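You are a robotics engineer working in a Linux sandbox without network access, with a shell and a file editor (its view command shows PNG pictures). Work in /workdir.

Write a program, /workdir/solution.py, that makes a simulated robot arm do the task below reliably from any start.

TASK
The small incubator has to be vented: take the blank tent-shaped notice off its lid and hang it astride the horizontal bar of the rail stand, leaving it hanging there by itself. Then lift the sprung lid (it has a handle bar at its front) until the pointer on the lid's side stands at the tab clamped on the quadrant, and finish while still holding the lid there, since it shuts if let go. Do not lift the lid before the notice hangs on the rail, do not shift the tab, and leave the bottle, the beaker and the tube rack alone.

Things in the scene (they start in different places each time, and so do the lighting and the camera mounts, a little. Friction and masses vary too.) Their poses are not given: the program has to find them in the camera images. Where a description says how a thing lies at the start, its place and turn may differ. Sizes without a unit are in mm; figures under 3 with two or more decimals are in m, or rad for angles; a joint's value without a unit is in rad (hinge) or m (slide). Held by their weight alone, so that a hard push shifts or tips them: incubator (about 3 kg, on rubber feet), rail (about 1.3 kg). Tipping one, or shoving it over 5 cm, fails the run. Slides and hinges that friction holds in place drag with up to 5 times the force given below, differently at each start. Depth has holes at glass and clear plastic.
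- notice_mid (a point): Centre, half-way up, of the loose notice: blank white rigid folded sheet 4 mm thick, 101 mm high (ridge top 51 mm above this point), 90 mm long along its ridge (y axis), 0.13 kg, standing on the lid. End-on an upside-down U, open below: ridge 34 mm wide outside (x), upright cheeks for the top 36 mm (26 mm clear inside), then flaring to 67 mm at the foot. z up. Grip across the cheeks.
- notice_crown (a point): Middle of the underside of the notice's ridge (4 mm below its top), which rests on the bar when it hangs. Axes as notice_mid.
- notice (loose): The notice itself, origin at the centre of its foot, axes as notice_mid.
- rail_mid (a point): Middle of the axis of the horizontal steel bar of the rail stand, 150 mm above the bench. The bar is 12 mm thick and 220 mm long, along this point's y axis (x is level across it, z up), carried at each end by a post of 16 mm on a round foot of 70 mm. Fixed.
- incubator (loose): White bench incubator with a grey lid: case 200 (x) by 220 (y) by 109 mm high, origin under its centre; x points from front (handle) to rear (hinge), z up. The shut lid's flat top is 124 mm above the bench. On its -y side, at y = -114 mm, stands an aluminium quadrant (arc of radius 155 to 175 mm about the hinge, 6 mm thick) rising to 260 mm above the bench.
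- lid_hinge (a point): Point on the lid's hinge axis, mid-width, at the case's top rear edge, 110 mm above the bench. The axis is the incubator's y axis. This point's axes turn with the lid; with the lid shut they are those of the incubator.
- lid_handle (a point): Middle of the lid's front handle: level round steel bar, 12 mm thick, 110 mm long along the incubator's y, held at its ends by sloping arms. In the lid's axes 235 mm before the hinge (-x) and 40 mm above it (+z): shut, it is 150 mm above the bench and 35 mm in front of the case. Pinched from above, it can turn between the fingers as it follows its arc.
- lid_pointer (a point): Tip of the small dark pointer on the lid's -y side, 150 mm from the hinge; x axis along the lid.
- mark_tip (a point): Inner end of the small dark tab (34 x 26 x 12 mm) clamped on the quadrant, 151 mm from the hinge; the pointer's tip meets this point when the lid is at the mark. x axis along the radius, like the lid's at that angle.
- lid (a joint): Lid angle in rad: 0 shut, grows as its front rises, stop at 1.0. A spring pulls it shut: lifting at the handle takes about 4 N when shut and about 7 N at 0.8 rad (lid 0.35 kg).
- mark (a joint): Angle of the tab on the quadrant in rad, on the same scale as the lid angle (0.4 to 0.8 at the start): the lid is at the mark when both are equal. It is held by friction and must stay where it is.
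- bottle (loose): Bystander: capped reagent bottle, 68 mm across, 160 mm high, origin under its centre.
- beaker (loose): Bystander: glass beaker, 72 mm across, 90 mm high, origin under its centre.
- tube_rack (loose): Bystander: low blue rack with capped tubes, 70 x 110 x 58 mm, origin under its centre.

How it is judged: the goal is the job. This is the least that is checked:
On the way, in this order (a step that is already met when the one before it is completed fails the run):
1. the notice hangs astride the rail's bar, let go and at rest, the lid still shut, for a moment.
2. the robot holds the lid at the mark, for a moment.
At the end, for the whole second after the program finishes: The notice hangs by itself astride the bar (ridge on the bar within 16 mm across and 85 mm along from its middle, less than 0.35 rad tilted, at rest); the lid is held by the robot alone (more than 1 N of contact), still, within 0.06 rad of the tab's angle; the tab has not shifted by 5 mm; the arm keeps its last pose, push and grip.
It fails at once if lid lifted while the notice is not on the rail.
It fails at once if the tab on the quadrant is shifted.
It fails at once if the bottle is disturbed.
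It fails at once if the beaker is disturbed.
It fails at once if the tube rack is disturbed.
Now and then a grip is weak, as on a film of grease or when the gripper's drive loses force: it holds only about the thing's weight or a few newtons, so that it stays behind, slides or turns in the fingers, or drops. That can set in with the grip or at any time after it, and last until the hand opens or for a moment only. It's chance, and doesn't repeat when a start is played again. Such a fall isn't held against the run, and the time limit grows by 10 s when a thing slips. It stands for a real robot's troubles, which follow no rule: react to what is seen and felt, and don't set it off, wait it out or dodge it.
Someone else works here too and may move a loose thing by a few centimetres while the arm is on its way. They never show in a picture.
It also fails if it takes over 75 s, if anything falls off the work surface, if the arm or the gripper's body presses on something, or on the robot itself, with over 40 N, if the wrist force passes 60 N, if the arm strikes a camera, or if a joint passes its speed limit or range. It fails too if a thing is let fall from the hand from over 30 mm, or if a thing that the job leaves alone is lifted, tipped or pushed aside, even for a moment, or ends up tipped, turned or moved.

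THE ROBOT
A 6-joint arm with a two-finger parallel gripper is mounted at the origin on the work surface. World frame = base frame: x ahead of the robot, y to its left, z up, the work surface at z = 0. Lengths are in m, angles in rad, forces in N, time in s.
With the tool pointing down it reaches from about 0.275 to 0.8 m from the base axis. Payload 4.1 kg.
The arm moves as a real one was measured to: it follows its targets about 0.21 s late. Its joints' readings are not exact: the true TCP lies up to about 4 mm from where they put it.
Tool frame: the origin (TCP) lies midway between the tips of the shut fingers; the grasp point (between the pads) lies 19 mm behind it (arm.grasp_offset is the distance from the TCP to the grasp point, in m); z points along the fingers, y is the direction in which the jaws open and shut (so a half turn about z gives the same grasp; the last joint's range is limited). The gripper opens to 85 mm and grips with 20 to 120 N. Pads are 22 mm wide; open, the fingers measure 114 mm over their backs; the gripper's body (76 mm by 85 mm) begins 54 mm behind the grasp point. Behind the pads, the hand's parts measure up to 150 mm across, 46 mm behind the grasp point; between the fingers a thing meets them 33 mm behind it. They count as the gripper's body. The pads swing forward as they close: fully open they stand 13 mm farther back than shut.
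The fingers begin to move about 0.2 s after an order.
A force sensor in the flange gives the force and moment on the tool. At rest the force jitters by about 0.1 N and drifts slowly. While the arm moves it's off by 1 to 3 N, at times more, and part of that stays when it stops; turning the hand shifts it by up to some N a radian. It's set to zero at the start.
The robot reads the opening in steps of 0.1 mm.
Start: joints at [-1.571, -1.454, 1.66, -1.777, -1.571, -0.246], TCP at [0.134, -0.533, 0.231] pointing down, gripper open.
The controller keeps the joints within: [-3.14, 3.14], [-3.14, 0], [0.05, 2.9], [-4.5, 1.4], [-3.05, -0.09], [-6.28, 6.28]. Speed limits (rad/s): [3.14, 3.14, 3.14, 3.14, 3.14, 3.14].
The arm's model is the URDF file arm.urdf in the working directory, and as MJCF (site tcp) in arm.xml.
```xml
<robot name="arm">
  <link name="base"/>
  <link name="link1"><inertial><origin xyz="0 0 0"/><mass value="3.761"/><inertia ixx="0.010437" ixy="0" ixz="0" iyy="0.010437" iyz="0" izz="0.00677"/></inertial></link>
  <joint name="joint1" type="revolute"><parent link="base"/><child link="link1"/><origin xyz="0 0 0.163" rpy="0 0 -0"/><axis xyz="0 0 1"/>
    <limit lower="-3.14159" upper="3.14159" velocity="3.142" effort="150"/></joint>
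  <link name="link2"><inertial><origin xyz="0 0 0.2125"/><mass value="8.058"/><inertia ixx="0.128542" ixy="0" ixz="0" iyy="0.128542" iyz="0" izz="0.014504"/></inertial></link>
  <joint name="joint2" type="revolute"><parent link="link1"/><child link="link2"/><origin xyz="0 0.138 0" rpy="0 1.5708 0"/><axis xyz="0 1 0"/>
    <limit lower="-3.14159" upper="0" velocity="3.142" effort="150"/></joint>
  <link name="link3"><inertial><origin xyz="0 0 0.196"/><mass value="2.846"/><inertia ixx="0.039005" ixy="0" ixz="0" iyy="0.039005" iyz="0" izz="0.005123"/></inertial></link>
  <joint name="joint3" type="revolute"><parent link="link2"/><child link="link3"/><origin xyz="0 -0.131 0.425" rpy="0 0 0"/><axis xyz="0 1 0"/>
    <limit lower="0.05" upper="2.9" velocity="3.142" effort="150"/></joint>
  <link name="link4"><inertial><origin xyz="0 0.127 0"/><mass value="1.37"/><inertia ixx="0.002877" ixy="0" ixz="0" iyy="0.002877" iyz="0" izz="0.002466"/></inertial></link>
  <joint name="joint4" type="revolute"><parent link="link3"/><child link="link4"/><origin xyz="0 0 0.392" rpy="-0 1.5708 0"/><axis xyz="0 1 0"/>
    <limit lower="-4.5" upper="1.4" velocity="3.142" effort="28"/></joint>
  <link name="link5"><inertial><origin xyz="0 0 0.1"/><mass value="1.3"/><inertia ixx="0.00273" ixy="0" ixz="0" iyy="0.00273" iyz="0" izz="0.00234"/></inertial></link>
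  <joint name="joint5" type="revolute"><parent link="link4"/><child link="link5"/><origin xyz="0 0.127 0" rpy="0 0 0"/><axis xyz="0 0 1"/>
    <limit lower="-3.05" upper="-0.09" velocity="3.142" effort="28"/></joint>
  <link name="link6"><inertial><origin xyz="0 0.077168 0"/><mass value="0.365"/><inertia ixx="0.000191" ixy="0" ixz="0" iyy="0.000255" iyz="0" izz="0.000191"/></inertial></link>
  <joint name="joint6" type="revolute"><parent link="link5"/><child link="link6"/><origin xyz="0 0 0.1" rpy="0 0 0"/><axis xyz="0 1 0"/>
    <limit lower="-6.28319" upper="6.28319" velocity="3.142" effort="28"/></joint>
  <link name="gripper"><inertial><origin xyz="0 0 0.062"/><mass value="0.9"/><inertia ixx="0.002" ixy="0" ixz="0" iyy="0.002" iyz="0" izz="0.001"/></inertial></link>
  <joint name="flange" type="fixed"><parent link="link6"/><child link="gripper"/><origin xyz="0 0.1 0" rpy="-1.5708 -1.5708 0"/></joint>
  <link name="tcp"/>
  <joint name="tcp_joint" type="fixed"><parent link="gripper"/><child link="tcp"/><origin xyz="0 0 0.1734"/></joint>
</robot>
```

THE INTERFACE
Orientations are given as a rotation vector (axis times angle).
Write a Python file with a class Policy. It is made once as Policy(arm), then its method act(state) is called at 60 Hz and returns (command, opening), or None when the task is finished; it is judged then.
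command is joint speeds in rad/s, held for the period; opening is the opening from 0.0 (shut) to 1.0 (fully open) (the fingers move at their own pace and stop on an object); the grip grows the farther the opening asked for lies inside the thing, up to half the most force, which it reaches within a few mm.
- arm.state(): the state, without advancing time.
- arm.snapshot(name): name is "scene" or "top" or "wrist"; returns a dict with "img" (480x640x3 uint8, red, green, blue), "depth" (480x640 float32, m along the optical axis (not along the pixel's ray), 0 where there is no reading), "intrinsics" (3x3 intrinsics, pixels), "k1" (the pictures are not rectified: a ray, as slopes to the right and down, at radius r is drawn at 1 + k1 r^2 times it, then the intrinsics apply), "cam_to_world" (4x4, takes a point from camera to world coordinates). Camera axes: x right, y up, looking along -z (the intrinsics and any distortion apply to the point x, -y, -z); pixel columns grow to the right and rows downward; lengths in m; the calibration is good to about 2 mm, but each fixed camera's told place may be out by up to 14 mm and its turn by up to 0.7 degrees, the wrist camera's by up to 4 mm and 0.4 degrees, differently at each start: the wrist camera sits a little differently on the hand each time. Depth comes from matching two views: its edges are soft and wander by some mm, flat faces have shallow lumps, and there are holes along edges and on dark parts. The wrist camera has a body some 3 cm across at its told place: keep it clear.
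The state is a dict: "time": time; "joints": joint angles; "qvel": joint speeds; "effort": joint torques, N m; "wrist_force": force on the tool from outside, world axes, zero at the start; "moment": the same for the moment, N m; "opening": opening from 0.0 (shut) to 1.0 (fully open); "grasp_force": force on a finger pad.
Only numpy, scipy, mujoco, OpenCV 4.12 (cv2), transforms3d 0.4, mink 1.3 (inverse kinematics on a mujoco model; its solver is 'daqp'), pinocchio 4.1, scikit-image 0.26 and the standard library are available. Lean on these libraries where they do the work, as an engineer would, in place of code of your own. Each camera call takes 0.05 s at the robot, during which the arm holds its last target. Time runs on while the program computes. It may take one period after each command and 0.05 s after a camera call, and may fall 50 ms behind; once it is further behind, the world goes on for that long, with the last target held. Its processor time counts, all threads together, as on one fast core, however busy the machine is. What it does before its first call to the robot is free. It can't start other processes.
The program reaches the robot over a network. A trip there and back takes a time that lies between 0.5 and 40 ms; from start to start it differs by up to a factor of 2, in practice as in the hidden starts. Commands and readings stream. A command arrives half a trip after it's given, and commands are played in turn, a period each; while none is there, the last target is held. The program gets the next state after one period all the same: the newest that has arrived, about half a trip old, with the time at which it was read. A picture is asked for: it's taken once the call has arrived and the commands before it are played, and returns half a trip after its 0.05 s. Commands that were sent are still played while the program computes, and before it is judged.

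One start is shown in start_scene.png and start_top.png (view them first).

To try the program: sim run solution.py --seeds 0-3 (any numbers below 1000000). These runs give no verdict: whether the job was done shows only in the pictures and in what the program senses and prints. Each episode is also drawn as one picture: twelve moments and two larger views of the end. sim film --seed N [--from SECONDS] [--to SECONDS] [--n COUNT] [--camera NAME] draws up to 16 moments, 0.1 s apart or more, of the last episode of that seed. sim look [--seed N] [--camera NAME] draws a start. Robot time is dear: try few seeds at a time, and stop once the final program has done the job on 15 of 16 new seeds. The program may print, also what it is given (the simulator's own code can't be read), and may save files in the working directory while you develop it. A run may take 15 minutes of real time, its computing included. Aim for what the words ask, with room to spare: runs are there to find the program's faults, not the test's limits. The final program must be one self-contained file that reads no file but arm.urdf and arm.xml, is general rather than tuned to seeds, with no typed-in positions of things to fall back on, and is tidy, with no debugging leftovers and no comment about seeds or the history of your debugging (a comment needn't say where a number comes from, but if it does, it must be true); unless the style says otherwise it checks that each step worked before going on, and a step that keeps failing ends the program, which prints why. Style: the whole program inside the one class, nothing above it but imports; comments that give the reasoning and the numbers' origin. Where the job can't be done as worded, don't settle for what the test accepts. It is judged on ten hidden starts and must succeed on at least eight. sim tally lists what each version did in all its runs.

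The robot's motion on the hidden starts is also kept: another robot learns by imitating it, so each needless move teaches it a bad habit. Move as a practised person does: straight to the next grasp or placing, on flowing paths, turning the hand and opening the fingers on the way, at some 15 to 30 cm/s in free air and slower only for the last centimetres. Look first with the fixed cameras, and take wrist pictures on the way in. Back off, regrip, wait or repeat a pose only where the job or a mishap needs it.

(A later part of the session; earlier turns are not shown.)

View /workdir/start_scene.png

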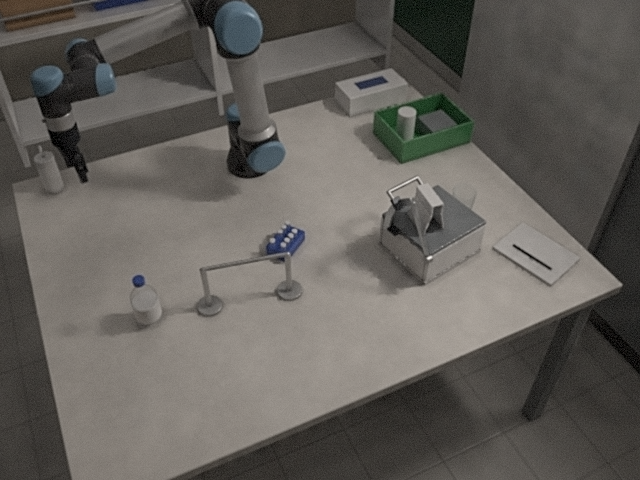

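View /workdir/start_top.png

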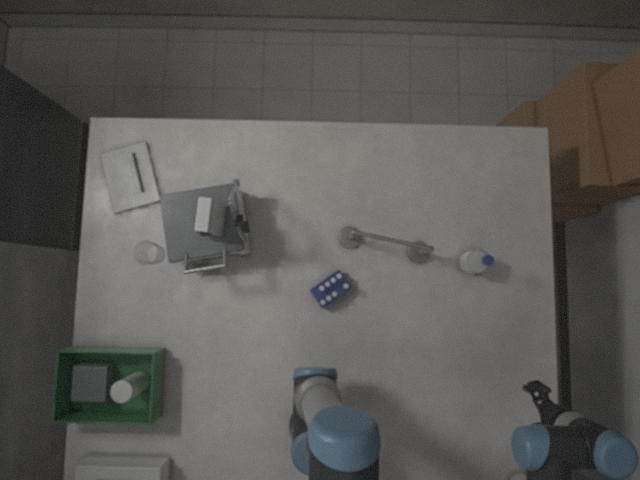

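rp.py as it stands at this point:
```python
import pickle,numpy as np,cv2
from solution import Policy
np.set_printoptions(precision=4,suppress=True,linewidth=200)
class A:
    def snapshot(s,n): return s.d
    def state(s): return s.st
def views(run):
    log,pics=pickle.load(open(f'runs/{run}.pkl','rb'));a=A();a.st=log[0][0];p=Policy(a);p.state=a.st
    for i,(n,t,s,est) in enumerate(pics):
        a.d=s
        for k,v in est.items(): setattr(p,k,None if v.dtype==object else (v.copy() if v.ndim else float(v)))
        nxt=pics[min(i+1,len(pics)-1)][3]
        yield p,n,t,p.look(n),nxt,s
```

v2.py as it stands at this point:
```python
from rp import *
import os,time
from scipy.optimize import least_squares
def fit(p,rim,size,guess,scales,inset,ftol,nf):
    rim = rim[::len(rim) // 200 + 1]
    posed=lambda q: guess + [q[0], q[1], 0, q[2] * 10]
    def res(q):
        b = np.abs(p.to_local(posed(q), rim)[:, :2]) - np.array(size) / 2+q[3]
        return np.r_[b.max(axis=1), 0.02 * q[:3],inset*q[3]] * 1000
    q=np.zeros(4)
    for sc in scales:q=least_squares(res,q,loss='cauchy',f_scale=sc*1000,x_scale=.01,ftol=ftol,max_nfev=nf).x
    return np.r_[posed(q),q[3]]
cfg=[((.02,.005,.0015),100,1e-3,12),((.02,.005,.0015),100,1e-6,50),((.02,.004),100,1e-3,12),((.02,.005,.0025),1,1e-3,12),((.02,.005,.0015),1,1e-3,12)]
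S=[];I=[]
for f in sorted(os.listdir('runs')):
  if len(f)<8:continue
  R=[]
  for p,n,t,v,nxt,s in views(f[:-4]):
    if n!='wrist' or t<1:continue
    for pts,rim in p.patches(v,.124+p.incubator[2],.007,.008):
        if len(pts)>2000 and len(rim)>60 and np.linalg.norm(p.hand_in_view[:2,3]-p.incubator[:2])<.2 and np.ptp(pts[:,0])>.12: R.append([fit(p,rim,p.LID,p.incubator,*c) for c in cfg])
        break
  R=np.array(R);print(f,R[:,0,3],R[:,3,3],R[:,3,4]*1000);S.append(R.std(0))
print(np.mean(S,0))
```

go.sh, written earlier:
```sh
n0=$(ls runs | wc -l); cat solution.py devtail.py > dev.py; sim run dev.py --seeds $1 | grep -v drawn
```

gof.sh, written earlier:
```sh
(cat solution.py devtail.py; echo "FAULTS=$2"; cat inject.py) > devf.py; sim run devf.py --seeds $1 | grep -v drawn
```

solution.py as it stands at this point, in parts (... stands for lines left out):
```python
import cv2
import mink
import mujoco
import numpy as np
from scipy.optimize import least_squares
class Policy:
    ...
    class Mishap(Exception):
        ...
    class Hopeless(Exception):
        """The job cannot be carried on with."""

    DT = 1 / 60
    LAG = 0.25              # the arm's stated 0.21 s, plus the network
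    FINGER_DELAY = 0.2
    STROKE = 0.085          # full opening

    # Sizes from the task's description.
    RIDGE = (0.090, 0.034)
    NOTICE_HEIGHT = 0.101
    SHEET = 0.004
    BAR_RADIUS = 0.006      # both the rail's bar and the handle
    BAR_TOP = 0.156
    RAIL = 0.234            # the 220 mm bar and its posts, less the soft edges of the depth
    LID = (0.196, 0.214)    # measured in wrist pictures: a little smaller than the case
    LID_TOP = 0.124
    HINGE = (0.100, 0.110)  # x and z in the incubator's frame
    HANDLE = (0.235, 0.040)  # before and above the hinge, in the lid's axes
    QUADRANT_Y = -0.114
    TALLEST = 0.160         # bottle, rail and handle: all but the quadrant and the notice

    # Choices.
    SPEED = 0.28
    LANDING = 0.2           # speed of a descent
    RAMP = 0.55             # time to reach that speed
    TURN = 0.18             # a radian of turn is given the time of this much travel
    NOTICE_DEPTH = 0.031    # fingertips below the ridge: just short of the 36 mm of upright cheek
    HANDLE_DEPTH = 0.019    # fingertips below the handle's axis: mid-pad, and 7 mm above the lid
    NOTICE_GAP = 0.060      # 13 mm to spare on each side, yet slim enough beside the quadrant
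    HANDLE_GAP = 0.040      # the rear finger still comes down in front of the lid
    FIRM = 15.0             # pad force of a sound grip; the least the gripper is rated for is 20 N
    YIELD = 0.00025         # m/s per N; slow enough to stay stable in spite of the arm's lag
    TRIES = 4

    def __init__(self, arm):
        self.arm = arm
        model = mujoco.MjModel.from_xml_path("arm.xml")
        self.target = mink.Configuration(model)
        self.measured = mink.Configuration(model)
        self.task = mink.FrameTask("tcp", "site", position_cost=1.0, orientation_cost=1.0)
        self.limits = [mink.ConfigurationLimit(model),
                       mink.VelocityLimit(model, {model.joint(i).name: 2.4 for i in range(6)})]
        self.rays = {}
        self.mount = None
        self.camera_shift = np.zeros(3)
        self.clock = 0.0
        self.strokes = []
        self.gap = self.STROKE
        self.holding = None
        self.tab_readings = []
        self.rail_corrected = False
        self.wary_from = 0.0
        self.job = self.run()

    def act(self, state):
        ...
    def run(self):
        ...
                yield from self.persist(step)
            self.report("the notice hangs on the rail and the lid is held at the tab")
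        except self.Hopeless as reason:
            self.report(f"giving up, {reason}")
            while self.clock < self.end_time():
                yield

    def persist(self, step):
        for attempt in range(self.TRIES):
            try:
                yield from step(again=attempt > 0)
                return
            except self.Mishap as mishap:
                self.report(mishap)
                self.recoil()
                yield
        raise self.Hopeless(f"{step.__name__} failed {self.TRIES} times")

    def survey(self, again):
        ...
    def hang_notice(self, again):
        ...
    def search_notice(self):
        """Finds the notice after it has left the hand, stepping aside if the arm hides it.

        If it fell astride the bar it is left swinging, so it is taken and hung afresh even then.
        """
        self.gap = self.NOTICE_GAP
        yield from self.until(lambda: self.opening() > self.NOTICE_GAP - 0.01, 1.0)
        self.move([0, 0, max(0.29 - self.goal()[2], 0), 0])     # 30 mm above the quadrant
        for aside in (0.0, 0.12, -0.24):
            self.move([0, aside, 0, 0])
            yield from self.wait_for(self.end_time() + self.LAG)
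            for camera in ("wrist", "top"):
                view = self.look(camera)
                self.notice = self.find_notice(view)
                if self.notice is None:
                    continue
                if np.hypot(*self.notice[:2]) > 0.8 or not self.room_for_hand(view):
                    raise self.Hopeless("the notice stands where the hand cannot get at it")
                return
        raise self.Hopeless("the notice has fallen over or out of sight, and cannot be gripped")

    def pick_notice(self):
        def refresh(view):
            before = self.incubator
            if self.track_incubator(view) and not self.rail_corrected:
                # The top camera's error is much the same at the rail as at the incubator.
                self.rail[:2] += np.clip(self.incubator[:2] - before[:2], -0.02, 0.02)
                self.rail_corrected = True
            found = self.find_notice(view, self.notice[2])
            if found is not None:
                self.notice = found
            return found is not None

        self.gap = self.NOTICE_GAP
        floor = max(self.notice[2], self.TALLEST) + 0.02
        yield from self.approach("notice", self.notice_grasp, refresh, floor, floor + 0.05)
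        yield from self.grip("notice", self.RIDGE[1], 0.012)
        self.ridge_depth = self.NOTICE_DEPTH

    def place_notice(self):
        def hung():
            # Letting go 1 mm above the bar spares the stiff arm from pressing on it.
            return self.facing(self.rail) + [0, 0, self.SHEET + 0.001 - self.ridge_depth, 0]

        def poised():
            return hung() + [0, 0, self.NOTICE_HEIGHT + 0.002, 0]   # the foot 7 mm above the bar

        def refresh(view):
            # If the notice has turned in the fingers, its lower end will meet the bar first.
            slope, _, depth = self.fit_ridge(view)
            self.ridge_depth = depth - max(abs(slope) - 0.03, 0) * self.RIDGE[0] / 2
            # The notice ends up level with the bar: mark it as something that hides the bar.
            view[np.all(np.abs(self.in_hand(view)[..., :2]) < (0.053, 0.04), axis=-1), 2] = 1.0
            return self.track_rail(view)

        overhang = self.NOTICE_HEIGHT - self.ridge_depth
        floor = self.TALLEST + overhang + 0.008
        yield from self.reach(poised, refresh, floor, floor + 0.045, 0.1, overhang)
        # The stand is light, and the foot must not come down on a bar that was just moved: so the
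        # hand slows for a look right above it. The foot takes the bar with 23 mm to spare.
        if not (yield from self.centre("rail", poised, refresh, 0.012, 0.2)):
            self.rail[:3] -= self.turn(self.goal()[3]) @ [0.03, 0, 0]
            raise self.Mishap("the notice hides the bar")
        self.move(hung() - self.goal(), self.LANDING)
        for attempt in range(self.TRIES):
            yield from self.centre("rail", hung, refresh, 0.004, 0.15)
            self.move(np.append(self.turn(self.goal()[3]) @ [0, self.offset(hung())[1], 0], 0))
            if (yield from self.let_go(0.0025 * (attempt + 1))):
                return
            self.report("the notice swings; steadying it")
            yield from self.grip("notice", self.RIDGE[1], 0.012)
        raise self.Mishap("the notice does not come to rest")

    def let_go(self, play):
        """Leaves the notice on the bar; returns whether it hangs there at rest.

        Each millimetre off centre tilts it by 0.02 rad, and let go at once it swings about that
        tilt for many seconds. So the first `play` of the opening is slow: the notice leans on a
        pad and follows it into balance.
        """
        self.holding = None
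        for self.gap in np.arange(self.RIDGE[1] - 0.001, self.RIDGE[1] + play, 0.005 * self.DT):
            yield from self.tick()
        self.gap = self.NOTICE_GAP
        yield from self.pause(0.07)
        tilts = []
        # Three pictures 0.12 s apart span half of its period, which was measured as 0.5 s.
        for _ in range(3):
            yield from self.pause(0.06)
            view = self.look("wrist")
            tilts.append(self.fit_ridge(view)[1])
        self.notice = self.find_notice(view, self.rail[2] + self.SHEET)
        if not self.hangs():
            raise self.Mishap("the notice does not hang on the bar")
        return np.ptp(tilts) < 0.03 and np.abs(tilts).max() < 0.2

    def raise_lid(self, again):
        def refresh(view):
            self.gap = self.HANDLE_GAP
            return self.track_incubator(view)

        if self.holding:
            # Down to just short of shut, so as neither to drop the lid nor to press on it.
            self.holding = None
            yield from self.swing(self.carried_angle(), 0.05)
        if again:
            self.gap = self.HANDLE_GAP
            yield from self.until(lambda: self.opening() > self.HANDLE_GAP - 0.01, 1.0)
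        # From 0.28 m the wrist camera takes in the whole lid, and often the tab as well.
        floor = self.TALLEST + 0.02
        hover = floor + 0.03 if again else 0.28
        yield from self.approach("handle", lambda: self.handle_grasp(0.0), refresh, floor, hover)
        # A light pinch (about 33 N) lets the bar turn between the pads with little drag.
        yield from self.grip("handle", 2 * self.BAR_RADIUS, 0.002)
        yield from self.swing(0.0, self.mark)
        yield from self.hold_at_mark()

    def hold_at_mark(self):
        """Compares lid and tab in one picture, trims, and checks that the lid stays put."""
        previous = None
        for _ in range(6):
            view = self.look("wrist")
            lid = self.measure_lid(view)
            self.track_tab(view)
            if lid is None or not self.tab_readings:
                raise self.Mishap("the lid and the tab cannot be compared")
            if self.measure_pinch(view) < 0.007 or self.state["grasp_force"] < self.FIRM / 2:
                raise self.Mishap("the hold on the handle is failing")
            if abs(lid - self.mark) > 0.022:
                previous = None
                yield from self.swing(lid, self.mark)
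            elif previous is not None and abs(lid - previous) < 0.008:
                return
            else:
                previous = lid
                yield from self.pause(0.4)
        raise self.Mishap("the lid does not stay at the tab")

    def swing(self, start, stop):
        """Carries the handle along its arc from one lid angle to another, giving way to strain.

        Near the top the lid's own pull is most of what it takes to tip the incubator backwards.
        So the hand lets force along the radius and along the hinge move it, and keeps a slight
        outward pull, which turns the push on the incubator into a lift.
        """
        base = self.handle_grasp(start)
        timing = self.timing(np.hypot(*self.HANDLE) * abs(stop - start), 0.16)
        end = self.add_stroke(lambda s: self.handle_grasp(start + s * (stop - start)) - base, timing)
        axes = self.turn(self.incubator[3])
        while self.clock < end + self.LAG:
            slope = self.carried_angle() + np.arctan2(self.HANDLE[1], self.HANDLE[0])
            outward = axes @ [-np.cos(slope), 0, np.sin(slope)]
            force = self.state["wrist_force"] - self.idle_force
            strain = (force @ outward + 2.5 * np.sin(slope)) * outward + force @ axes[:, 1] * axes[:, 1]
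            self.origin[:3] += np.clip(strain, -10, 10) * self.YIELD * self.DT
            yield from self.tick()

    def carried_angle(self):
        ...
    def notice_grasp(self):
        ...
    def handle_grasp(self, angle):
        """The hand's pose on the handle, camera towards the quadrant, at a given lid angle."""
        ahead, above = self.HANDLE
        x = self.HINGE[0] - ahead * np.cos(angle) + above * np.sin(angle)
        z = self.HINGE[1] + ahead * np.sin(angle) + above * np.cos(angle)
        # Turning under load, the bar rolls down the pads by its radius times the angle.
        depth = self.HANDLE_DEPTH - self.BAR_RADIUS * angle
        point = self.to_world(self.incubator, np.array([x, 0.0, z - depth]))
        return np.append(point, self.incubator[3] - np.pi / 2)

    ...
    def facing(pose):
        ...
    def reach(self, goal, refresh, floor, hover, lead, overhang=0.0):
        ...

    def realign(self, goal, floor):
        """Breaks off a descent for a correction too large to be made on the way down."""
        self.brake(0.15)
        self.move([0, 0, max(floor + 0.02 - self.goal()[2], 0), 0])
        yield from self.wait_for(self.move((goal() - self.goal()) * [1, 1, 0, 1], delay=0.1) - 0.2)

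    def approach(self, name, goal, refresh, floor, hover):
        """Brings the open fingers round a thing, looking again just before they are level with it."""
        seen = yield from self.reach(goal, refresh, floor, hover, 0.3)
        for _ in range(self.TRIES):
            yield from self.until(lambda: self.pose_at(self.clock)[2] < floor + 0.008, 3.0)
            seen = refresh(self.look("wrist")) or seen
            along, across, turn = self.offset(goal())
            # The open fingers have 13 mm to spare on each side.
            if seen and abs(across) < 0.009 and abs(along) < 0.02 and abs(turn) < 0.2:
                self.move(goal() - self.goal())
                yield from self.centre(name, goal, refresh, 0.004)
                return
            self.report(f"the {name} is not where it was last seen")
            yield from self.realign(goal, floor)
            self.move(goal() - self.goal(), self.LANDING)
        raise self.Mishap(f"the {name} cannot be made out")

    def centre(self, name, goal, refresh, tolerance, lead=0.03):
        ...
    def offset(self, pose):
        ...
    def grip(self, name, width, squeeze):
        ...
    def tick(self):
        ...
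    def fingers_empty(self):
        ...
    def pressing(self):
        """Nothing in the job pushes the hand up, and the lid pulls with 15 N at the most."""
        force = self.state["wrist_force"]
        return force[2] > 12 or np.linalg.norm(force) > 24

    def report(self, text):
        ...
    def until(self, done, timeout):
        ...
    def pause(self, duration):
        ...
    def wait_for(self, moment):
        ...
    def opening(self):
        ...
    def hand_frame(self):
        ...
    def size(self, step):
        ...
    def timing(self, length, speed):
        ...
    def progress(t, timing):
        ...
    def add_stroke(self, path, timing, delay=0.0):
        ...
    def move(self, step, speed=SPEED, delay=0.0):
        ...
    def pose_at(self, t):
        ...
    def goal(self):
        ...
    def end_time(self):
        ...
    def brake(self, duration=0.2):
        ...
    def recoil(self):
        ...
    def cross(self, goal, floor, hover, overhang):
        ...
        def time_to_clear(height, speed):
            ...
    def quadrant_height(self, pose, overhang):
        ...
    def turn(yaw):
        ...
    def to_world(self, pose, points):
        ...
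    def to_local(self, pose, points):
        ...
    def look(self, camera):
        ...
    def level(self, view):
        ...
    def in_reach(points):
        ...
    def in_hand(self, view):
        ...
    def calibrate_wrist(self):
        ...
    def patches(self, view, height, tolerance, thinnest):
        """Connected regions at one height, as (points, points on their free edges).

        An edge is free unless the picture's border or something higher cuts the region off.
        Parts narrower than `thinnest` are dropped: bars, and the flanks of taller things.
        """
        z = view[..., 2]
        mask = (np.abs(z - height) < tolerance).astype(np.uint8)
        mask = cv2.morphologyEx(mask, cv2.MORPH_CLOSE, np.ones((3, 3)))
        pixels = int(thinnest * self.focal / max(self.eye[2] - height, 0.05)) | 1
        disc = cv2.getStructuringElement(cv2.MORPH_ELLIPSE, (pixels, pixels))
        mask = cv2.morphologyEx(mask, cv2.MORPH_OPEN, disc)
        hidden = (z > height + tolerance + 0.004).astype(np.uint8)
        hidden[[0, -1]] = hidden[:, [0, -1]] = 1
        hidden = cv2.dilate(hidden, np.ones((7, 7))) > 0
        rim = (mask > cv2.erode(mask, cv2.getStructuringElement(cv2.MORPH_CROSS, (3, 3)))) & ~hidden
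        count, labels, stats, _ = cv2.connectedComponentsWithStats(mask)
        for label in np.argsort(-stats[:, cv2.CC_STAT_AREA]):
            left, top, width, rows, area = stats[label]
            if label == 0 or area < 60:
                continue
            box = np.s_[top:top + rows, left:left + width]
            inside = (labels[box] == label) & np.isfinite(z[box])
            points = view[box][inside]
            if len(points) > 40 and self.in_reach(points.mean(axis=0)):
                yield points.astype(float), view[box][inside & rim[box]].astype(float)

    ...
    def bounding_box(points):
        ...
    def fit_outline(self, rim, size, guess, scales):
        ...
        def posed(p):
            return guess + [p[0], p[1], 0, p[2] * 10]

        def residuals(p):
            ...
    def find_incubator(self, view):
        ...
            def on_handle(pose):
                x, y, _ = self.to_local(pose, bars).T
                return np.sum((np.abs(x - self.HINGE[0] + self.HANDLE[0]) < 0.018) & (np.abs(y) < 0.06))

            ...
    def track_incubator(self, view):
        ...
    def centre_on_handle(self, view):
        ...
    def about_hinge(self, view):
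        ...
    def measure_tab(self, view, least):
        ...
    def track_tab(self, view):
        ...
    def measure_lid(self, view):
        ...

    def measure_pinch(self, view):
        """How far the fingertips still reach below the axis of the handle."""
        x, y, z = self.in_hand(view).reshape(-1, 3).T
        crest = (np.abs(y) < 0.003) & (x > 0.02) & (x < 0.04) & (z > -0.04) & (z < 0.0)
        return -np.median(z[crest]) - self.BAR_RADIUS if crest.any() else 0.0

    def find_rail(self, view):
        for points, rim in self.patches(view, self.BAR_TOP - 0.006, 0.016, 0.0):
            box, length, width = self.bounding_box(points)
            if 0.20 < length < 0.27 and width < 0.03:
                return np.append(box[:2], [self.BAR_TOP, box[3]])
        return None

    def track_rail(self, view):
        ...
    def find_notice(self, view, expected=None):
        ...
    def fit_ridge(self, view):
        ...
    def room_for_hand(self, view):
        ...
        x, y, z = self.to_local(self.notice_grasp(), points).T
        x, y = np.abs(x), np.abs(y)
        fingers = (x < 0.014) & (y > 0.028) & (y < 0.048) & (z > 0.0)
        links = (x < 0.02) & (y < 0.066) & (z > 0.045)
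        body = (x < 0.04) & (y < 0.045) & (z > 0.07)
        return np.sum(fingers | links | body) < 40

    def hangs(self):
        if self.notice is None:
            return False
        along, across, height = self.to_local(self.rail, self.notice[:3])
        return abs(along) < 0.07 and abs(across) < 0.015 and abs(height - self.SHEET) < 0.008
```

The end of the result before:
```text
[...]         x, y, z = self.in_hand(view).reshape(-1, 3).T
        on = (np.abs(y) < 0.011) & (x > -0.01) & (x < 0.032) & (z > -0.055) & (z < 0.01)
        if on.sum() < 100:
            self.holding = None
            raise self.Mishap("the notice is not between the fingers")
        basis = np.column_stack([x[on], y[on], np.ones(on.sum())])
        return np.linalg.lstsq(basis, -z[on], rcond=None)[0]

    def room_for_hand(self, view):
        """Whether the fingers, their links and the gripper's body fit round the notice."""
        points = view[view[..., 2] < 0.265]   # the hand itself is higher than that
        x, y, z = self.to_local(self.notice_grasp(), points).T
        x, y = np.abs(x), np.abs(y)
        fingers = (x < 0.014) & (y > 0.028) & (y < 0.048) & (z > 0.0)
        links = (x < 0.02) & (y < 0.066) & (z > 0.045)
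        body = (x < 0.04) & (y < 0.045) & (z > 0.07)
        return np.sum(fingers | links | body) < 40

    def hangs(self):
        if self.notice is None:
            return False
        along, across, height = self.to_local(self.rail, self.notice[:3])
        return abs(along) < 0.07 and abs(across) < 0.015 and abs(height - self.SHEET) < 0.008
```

```bash
cd /workdir; cat > v2.py <<'E'
from rp import *
import os
seen=set()
for f in sorted(os.listdir('runs')):
  if len(f)<8:continue
  done=False;pin=[]
  for p,n,t,v,nxt,s in views(f[:-4]):
    if n=='wrist' and t>1 and not done and p.hand_in_view[2,3]<.215:
        done=True;L=p.to_local(p.incubator,p.notice[:3]);key=tuple(L[:2].round(2))
        if key in seen:break
        seen.add(key)
        if len(seen)==1:
            P=p.in_hand(v).reshape(-1,3);P=P[(abs(P[:,0])<.025)&(abs(P[:,1])<.085)&(P[:,2]<0)]
            for z in range(-90,0,8):
                q=P[(P[:,2]*1000>z)&(P[:,2]*1000<z+8)]
                if len(q):print(z,np.percentile(abs(q[:,1]),99).round(4))
        print(f,L[:2],round((p.notice[3]-p.incubator[3])%np.pi,2),end=' ')
    if n=='wrist' and t>11 and (p.measure_lid(v) or 0)>.3: pin.append(round((p.measure_pinch(v)-.019+.006*p.measure_lid(v))*1000,1))
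  else: print(np.array(pin))
E
python v2.py
```

```text
-90 0.061
-82 0.0613
-74 0.0611
-66 0.0581
-58 0.0586
-50 0.0711
-42 0.0714
-34 0.0344
-26 0.0647
-18 0.0604
-10 0.0473
-2 0.0511
23774845.pkl [-0.0136  0.0043] 2.75 [0.3 0.3 0.3]
23775699.pkl [0.0085 0.0327] 2.63 [0.5 0.6]
23778354.pkl [0.033  0.0113] 1.09 [1.3 1.4]
23877767.pkl [0.013  0.0221] 2.2 [0.8 0.8]
23878179.pkl [ 0.029  -0.0317] 1.79 [0.1 0.1]
23878218.pkl [ 0.0405 -0.0296] 1.42 [0.7 0.7]
23905026.pkl [0.0271 0.0196] 1.5 [1.3 1.3]
23973505.pkl [ 0.0195 -0.0102] 0.63 [0.9 1. ]
23974046.pkl [0.0097 0.037 ] 3.1 [0.4 0.4]
23974143.pkl [0.0387 0.0111] 0.18 [-0.   0.1]
23993907.pkl [-0.0063  0.0352] 1.5 [0.2 0.2]
24001846.pkl [ 0.0072 -0.0426] 2.83 [-0.3 -0.2]
24203812.pkl [ 0.0115 -0.0075] 0.26 [-11.8 -11.4 -11.5]
24213645.pkl [ 0.0026 -0.0009] 2.05 [-8.2 -8.4 -8.5]
24284624.pkl [-0.0066  0.0348] 1.51 [0.3 0.2]
24302892.pkl [ 0.0453 -0.0259] 1.6 []
```

```bash
cd /workdir; python - <<'E'
s=open('solution.py').read()
def rep(a,b):
    global s
    assert s.count(a)==1,(s.count(a),a)
    s=s.replace(a,b)
rep("""        self.gap = self.NOTICE_GAP
        floor = max(self.notice[2], self.TALLEST) + 0.02
        yield from self.approach("notice", self.notice_grasp, refresh, floor, floor + 0.05)
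""","""        # At the usual opening the fingers' links stand out 61 mm (measured with the wrist camera),
        # which is too tight beside the quadrant.
        beside = abs(self.to_local(self.incubator, self.notice[:3])[1] - self.QUADRANT_Y) < 0.08
        self.gap = self.NOTICE_GAP - (0.008 if beside else 0.0)
        floor = max(self.notice[2], self.TALLEST) + 0.02
        yield from self.approach("notice", self.RIDGE[1], self.notice_grasp, refresh, floor, floor + 0.05)
""")
rep("# 13 mm to spare on each side, yet slim enough beside the quadrant","# 13 mm to spare on each side")
rep("""        yield from self.approach("handle", lambda: self.handle_grasp(0.0), refresh, floor, hover)
""","""        width = 2 * self.BAR_RADIUS
        yield from self.approach("handle", width, lambda: self.handle_grasp(0.0), refresh, floor, hover)
""")
rep('self.grip("handle", 2 * self.BAR_RADIUS, 0.002)','self.grip("handle", width, 0.002)')
rep("def approach(self, name, goal,","def approach(self, name, width, goal,")
rep("""            # The open fingers have 13 mm to spare on each side.
            if seen and abs(across) < 0.009 and""","""            spare = (self.gap - width) / 2
            if seen and abs(across) < 0.7 * spare and""")
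rep("""            if self.measure_pinch(view) < 0.007 or self.state["grasp_force"] < self.FIRM / 2:
""","""            slid = self.HANDLE_DEPTH - self.BAR_RADIUS * lid - self.measure_pinch(view)
            if slid > 0.005 or self.state["grasp_force"] < self.FIRM / 2:
""")
rep("""        base = self.handle_grasp(start)
        timing = self.timing(np.hypot(*self.HANDLE) * abs(stop - start), 0.16)
        end = self.add_stroke(lambda s: self.handle_grasp(start + s * (stop - start)) - base, timing)
""","""        def path(share):
            angle = share * (stop - start)
            # Turning under load, the bar rolls down the pads by its radius times the angle.
            roll = [0, 0, self.BAR_RADIUS * abs(angle), 0]
            return self.handle_grasp(start + angle) - self.handle_grasp(start) + roll

        end = self.add_stroke(path, self.timing(np.hypot(*self.HANDLE) * abs(stop - start), 0.16))
""")
rep("""        # Turning under load, the bar rolls down the pads by its radius times the angle.
        depth = self.HANDLE_DEPTH - self.BAR_RADIUS * angle
        point = self.to_world(self.incubator, np.array([x, 0.0, z - depth]))""","""        point = self.to_world(self.incubator, np.array([x, 0.0, z - self.HANDLE_DEPTH]))""")
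rep("self.swing(self.carried_angle(), 0.05)","self.swing(self.carried_angle(), 0.07)")
rep("""            strain = (force @ outward + 2.5 * np.sin(slope)) * outward + force @ axes[:, 1] * axes[:, 1]
""","""            strain = (force @ outward + 2.5 * np.sin(slope)) * outward + (force @ hinge) * hinge
""")
rep("        axes = self.turn(self.incubator[3])\n","        axes = self.turn(self.incubator[3])\n        hinge = axes[:, 1]\n")
rep("""        for self.gap in np.arange(self.RIDGE[1] - 0.001, self.RIDGE[1] + play, 0.005 * self.DT):
""","""        for gap in np.arange(self.RIDGE[1] - 0.001, self.RIDGE[1] + play, 0.005 * self.DT):
            self.gap = gap
""")
rep("""    SPEED = 0.28
    LANDING = 0.2           # speed of a descent
    RAMP = 0.55             # time to reach that speed
""","""    SPEED = 0.28            # in free air
    LANDING = 0.2           # the most speed in a descent
    RAMP = 0.55             # time to get up to speed
""")
rep("    # Sizes from the task's description.","    # Sizes, from the task's description unless noted.")
rep("""        self.rays = {}
        self.mount = None
        self.camera_shift = np.zeros(3)
        self.clock = 0.0
        self.strokes = []
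        self.gap = self.STROKE
        self.holding = None
        self.tab_readings = []
        self.rail_corrected = False
        self.wary_from = 0.0
""","""        self.state = None

        self.clock = 0.0                # runs with the commands, so it rests during a picture
        self.origin = None              # the pose to which the strokes add
        self.strokes = []
        self.gap = self.STROKE          # the opening asked for
        self.holding = None             # name of the thing in the fingers
        self.ridge_depth = None         # fingertips below the ridge of the notice they hold
        self.idle_force = None          # the force sensor's reading just before a grip
        self.wary_from = 0.0            # until then a push is one already being backed off from

        self.rays = {}
        self.mount = None               # the wrist camera on the hand, as told
        self.camera_shift = np.zeros(3)
        self.eye = self.focal = self.hand_in_view = None    # of the latest picture
        self.incubator = None           # pose under its centre
        self.rail = None                # pose on top of the bar's middle, x along the bar
        self.notice = None              # pose on top of the ridge's middle, x along the ridge
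        self.rail_corrected = False
        self.mark = None
        self.tab_readings = []
""")
rep("count, labels, stats, _ =","_, labels, stats, _ =")
rep("for points, rim in self.patches(view, self.BAR_TOP - 0.006","for points, _ in self.patches(view, self.BAR_TOP - 0.006")
rep("    def find_rail(self, view):\n",'    def find_rail(self, view):\n        """The bar is the one long, thin thing at its height."""\n')
rep("    def hangs(self):\n",'    def hangs(self):\n        """Whether the ridge, as last seen, lies on the bar and between the posts."""\n')
rep("    def persist(self, step):\n",'    def persist(self, step):\n        """Runs a step until it works; `again` tells it to recover from a mishap first."""\n')
rep("""            return guess + [p[0], p[1], 0, p[2] * 10]
""","""            return guess + [p[0], p[1], 0, p[2] / 0.1]     # the turn as travel at 0.1 m radius
""")
rep("""                return np.sum((np.abs(x - self.HINGE[0] + self.HANDLE[0]) < 0.018) & (np.abs(y) < 0.06))
""","""                beside = np.abs(x - self.HINGE[0] + self.HANDLE[0])
                return np.sum((beside < 0.018) & (np.abs(y) < 0.06))
""")
rep("    def pick_notice(self):\n",'    def pick_notice(self):\n        """Grips the notice across its cheeks, with all the force the gripper gives."""\n')
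rep("    def place_notice(self):\n",'    def place_notice(self):\n        """Carries the notice over and lowers it astride the middle of the bar."""\n')
rep("    def raise_lid(self, again):\n",'    def raise_lid(self, again):\n        """Pinches the handle from above and lifts the lid to the tab."""\n')
rep('"""Nothing in the job pushes the hand up, and the lid pulls with 15 N at the most."""','"""Nothing in the job pushes the hand up, and lifting the lid takes some 15 N at most."""')
open('solution.py','w').write(s)
E
awk 'length>104{print FILENAME": "FNR": "length}' solution.py; sed -n 325,590p solution.py; sh gof.sh 18 "{'handle':0.9}"; sh gof.sh 18 "{'notice':1.5}"; sh go.sh 15
```

```text
solution.py: 188: 106

    def notice_grasp(self):
        return self.facing(self.notice) - [0, 0, self.NOTICE_DEPTH, 0]

    def handle_grasp(self, angle):
        """The hand's pose on the handle, camera towards the quadrant, at a given lid angle."""
        ahead, above = self.HANDLE
        x = self.HINGE[0] - ahead * np.cos(angle) + above * np.sin(angle)
        z = self.HINGE[1] + ahead * np.sin(angle) + above * np.cos(angle)
        point = self.to_world(self.incubator, np.array([x, 0.0, z - self.HANDLE_DEPTH]))
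        return np.append(point, self.incubator[3] - np.pi / 2)

    @staticmethod
    def facing(pose):
        """Of the two equal grasps, the one with the camera to the robot's right.

        The hand starts that way and needs it so at the handle, so it never turns far.
        """
        return np.append(pose[:3], pose[3] % np.pi - np.pi)

    def reach(self, goal, refresh, floor, hover, lead, overhang=0.0):
        """Arcs over to goal() and starts down on it, corrected by a wrist picture on the way.

        refresh(view) updates what goal() depends on and tells whether it saw it; the picture is
        taken `lead` before the level stroke ends. Below `floor` the hand is among things and moves
        only up or down. `hover` is the least height of the arc, `overhang` how far a load reaches
        below the fingertips.
        """
        arrival, descent = self.cross(goal(), floor, hover, overhang)
        self.move([0, 0, goal()[2] - self.goal()[2], 0], self.LANDING, descent - self.clock)
        yield from self.wait_for(max(arrival - lead, descent + 0.15))
        seen = refresh(self.look("wrist"))
        along, across, turn = self.offset(goal())
        if np.hypot(along, across) > 0.028 or abs(turn) > 0.3:
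            yield from self.realign(goal, floor)
        self.move(goal() - self.goal(), self.LANDING)
        return seen

    def realign(self, goal, floor):
        """Breaks off a descent for a correction too large to be made on the way down."""
        self.brake(0.15)
        self.move([0, 0, max(floor + 0.02 - self.goal()[2], 0), 0])
        yield from self.wait_for(self.move((goal() - self.goal()) * [1, 1, 0, 1], delay=0.1) - 0.2)

    def approach(self, name, width, goal, refresh, floor, hover):
        """Brings the open fingers round a thing, looking again just before they are level with it."""
        seen = yield from self.reach(goal, refresh, floor, hover, 0.3)
        for _ in range(self.TRIES):
            yield from self.until(lambda: self.pose_at(self.clock)[2] < floor + 0.008, 3.0)
            seen = refresh(self.look("wrist")) or seen
            along, across, turn = self.offset(goal())
            spare = (self.gap - width) / 2
            if seen and abs(across) < 0.7 * spare and abs(along) < 0.02 and abs(turn) < 0.2:
                self.move(goal() - self.goal())
                yield from self.centre(name, goal, refresh, 0.004)
                return
            self.report(f"the {name} is not where it was last seen")
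            yield from self.realign(goal, floor)
            self.move(goal() - self.goal(), self.LANDING)
        raise self.Mishap(f"the {name} cannot be made out")

    def centre(self, name, goal, refresh, tolerance, lead=0.03):
        """Looks `lead` before the strokes run out, and follows the thing if it has been moved.

        Returns whether the thing was seen.
        """
        yield from self.wait_for(self.end_time() - lead)
        for _ in range(2 * self.TRIES):
            seen = refresh(self.look("wrist"))
            along, across, _ = self.offset(goal())
            if abs(across) < tolerance and abs(along) < 0.03:
                return seen
            self.report(f"following the {name}, which has shifted")
            self.move((goal() - self.goal()) * [1, 1, 0, 1], 0.15)
            yield from self.wait_for(self.end_time() + 0.1)
        raise self.Mishap(f"the hand does not get in line with the {name}")

    def offset(self, pose):
        """How far a pose lies from where the hand is bound: along, across the jaws, and turned."""
        along, across, _ = self.to_local(self.goal(), pose[:3])
        return along, across, pose[3] - self.goal()[3]

    def grip(self, name, width, squeeze):
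        """Closes to `squeeze` less than the width; if the grip comes out weak, closes afresh."""
        for _ in range(self.TRIES):
            self.gap = width - squeeze
            yield from self.pause(self.FINGER_DELAY)
            self.idle_force = self.state["wrist_force"]
            yield from self.until(lambda: self.state["grasp_force"] > self.FIRM, 0.7)
            if abs(self.opening() - width) > 0.005 or self.fingers_empty():
                break
            if self.state["grasp_force"] > self.FIRM:
                self.holding = name
                return
            self.report(f"the grip on the {name} is weak")
            self.gap = width + 0.025
            yield from self.until(lambda: self.opening() > width + 0.02, 1.0)
        raise self.Mishap(f"the fingers have no hold on the {name}")

    # ------------------------------------------------------------------ waiting and watching

    def tick(self):
        """Lets one period pass, watching the grip and the wrist force."""
        yield
        if self.holding and self.fingers_empty():
            name, self.holding = self.holding, None
            raise self.Mishap(f"the {name} slipped out of the fingers")
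        if self.clock > self.wary_from and self.pressing():
            self.wary_from = self.clock + 0.8   # time to back off
            raise self.Mishap("the hand has met an obstacle")

    def fingers_empty(self):
        return self.opening() < self.gap + 0.0004 and self.state["grasp_force"] < 1

    def pressing(self):
        """Nothing in the job pushes the hand up, and lifting the lid takes some 15 N at most."""
        force = self.state["wrist_force"]
        return force[2] > 12 or np.linalg.norm(force) > 24

    def report(self, text):
        print(f"{self.state['time']:.1f} s: {text}")

    def until(self, done, timeout):
        deadline = self.clock + timeout
        while not done() and self.clock < deadline:
            yield from self.tick()

    def pause(self, duration):
        yield from self.until(lambda: False, duration)

    def wait_for(self, moment):
        yield from self.pause(moment - self.clock)

    def opening(self):
        return self.state["opening"] * self.STROKE

    def hand_frame(self):
        self.measured.update(self.state["joints"])
        return self.measured.get_transform_frame_to_world("tcp", "site").as_matrix()

    # ------------------------------------------------------------------ motion

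    def size(self, step):
        return max(np.linalg.norm(step[:3]), self.TURN * abs(step[3]))

    def timing(self, length, speed):
        """Times of speeding up, cruising and slowing down; a short stroke does not cruise."""
        ramp = np.clip(np.sqrt(length * self.RAMP / speed), 0.2, self.RAMP)
        return ramp, max(length / speed - ramp, 0.0), ramp

    @staticmethod
    def progress(t, timing):
        """Share of a stroke done after time t. The speed rises and falls as half a cosine."""
        up, cruise, down = timing
        a, b = np.clip(t, 0, up), np.clip(t - up - cruise, 0, down)
        done = (a - up / np.pi * np.sin(np.pi * a / up)) / 2 + np.clip(t - up, 0, cruise)
        done = done + (b + down / np.pi * np.sin(np.pi * b / down)) / 2
        return done / (up / 2 + cruise + down / 2)

    def add_stroke(self, path, timing, delay=0.0):
        """Adds path(share done) to the commanded pose; returns the time at which it ends."""
        self.strokes.append((self.clock + delay, timing, path))
        return self.clock + delay + sum(timing)

    def move(self, step, speed=SPEED, delay=0.0):
        step = np.array(step, float)
        return self.add_stroke(lambda s: s * step, self.timing(self.size(step), speed), delay)

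    def pose_at(self, t):
        while self.strokes and self.strokes[0][0] + sum(self.strokes[0][1]) < self.clock - self.DT:
            self.origin = self.origin + self.strokes.pop(0)[2](1.0)
        return self.origin + sum(path(self.progress(t - start, timing))
                                 for start, timing, path in self.strokes)

    def goal(self):
        return self.pose_at(self.end_time())

    def end_time(self):
        return max([self.clock] + [start + sum(timing) for start, timing, _ in self.strokes])

    def brake(self, duration=0.2):
        """Replaces all strokes by one that brings the hand smoothly to rest."""
        now = self.pose_at(self.clock)
        step = (now - self.pose_at(self.clock - self.DT)) / self.DT * duration / 2
        self.origin, self.strokes = now, []
        self.add_stroke(lambda s: s * step, (1e-6, 0.0, duration))

    def recoil(self):
        """Stops after a mishap; if the hand presses on something, takes the arm's lag back too."""
        if not self.pressing():
            self.brake()
            return
        self.brake(2 * self.DT)
        back = np.append(self.hand_frame()[:3, 3] - self.goal()[:3], 0.0)
        self.add_stroke(lambda s: 1.3 * s * back, (0.04, 0.0, 0.08))

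    def cross(self, goal, floor, hover, overhang):
        """Starts the rise and the level stroke to above the goal, overlapped as far as is safe.

        Returns the time of arrival and the earliest time at which the descent may start.
        """
        start = self.goal()
        level = (goal - start) * [1, 1, 0, 1]
        timing = self.timing(self.size(level), self.SPEED)
        times = np.linspace(0, sum(timing), 60)
        share = self.progress(times, timing)
        # Within 3 mm of either end the hand is still in line with what it leaves or meets.
        between = np.minimum(share, 1 - share) * self.size(level) > 0.003
        needed = np.array([max(floor, self.quadrant_height(start + s * level, overhang))
                           for s in share]) * between
        top = max(hover, needed.max() + 0.012, start[2])

        def time_to_clear(height, speed):
            """How long a stroke between `height` and the top takes to pass each needed height."""
            timing = self.timing(top - height, speed)
            t = np.linspace(0, sum(timing), 40)
            return np.interp(needed, height + (top - height) * self.progress(t, timing), t)

        delay = np.max(time_to_clear(start[2], self.SPEED) - times) if top > start[2] else 0.0
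        delay = max(delay, 0.0)
        risen = self.move([0, 0, top - start[2], 0])
        arrival = self.move(level, delay=delay)
        # The way in is kept higher, so that a picture taken on it can still be acted on.
        needed = np.maximum(needed, max(floor + 0.025, hover - 0.035))
        landing = np.max((time_to_clear(goal[2], self.LANDING) + times)[share < 0.995])
        descent = landing - sum(self.timing(top - goal[2], self.LANDING))
        return arrival, max(self.clock + delay + descent, risen - 0.3)

    def quadrant_height(self, pose, overhang):
        """The fingertip height that clears the quadrant, its brace and the tab at this pose."""
        # The outline runs up the arc's outer edge (the tab's, at 185 mm) to the quadrant's top
        # and down the brace to the hinge.
        angle = np.concatenate([np.linspace(0, 1.03, 12), np.full(10, 1.03)])
        radius = np.concatenate([np.full(12, 0.185), np.linspace(0.175, 0.02, 10)])
        outline = np.column_stack([self.HINGE[0] - radius * np.cos(angle),
                                   np.full(22, self.QUADRANT_Y),
                                   self.HINGE[1] + radius * np.sin(angle)])
        points = self.to_world(self.incubator, outline)
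        x, y, _ = np.abs(self.to_local(pose, points).T)
        # The notice (90 by 67 mm) or the open fingers, with 25 mm for the tab and for errors.
        half = (0.070, 0.060) if overhang else (0.040, 0.070)
        below = points[(x < half[0]) & (y < half[1]), 2]
        return below.max() + overhang + 0.02 if len(below) else 0.0

    @staticmethod
    def turn(yaw):
        c, s = np.cos(yaw), np.sin(yaw)
        return np.array([[c, -s, 0], [s, c, 0], [0, 0, 1]])

    def to_world(self, pose, points):
        return points @ self.turn(pose[3]).T + pose[:3]

    def to_local(self, pose, points):
        return (points - pose[:3]) @ self.turn(pose[3])

    # ------------------------------------------------------------------ seeing

    def look(self, camera):
        """A picture as world points (rows x columns x 3), NaN where there is no depth."""
        shot = self.arm.snapshot(camera)
        self.state = self.arm.state()
        # Half the wrist camera's resolution is still about a millimetre at its range.
        stride = 2 if camera == "wrist" else 1
        depth = shot["depth"][::stride, ::stride]
        if camera not in self.rays:
            pixels = np.dstack(np.indices(depth.shape, np.float32)[::-1]) * stride
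seed 18: ran (20.92 s, 0.05 s of it while the program computed)
  peaks (forces smoothed over 0.04 s; joint_speed as a share of its limit): {'wrist_N': 13.95, 'joint_speed': 0.44}; upsets: ['rail was moved 35 mm at 6.8 s']
  printed:
    7.2 s: following the rail, which has shifted
    14.0 s: the hold on the handle is failing
    19.6 s: the notice hangs on the rail and the lid is held at the tab
    log 24534902
1 run
seed 18: ran (11.7 s, 0.05 s of it while the program computed)
  peaks (forces smoothed over 0.04 s; joint_speed as a share of its limit): {'wrist_N': 2.81, 'joint_speed': 0.44}
  printed:
    5.9 s: the notice slipped out of the fingers
    10.4 s: giving up, the notice has fallen over or out of sight, and cannot be gripped
    log 24555219
1 run
seed 15: ran (17.98 s)
  peaks (forces smoothed over 0.04 s; joint_speed as a share of its limit): {'wrist_N': 10.51, 'joint_speed': 0.25}
  printed:
    16.7 s: the notice hangs on the rail and the lid is held at the tab
    log 24587347
1 run
```

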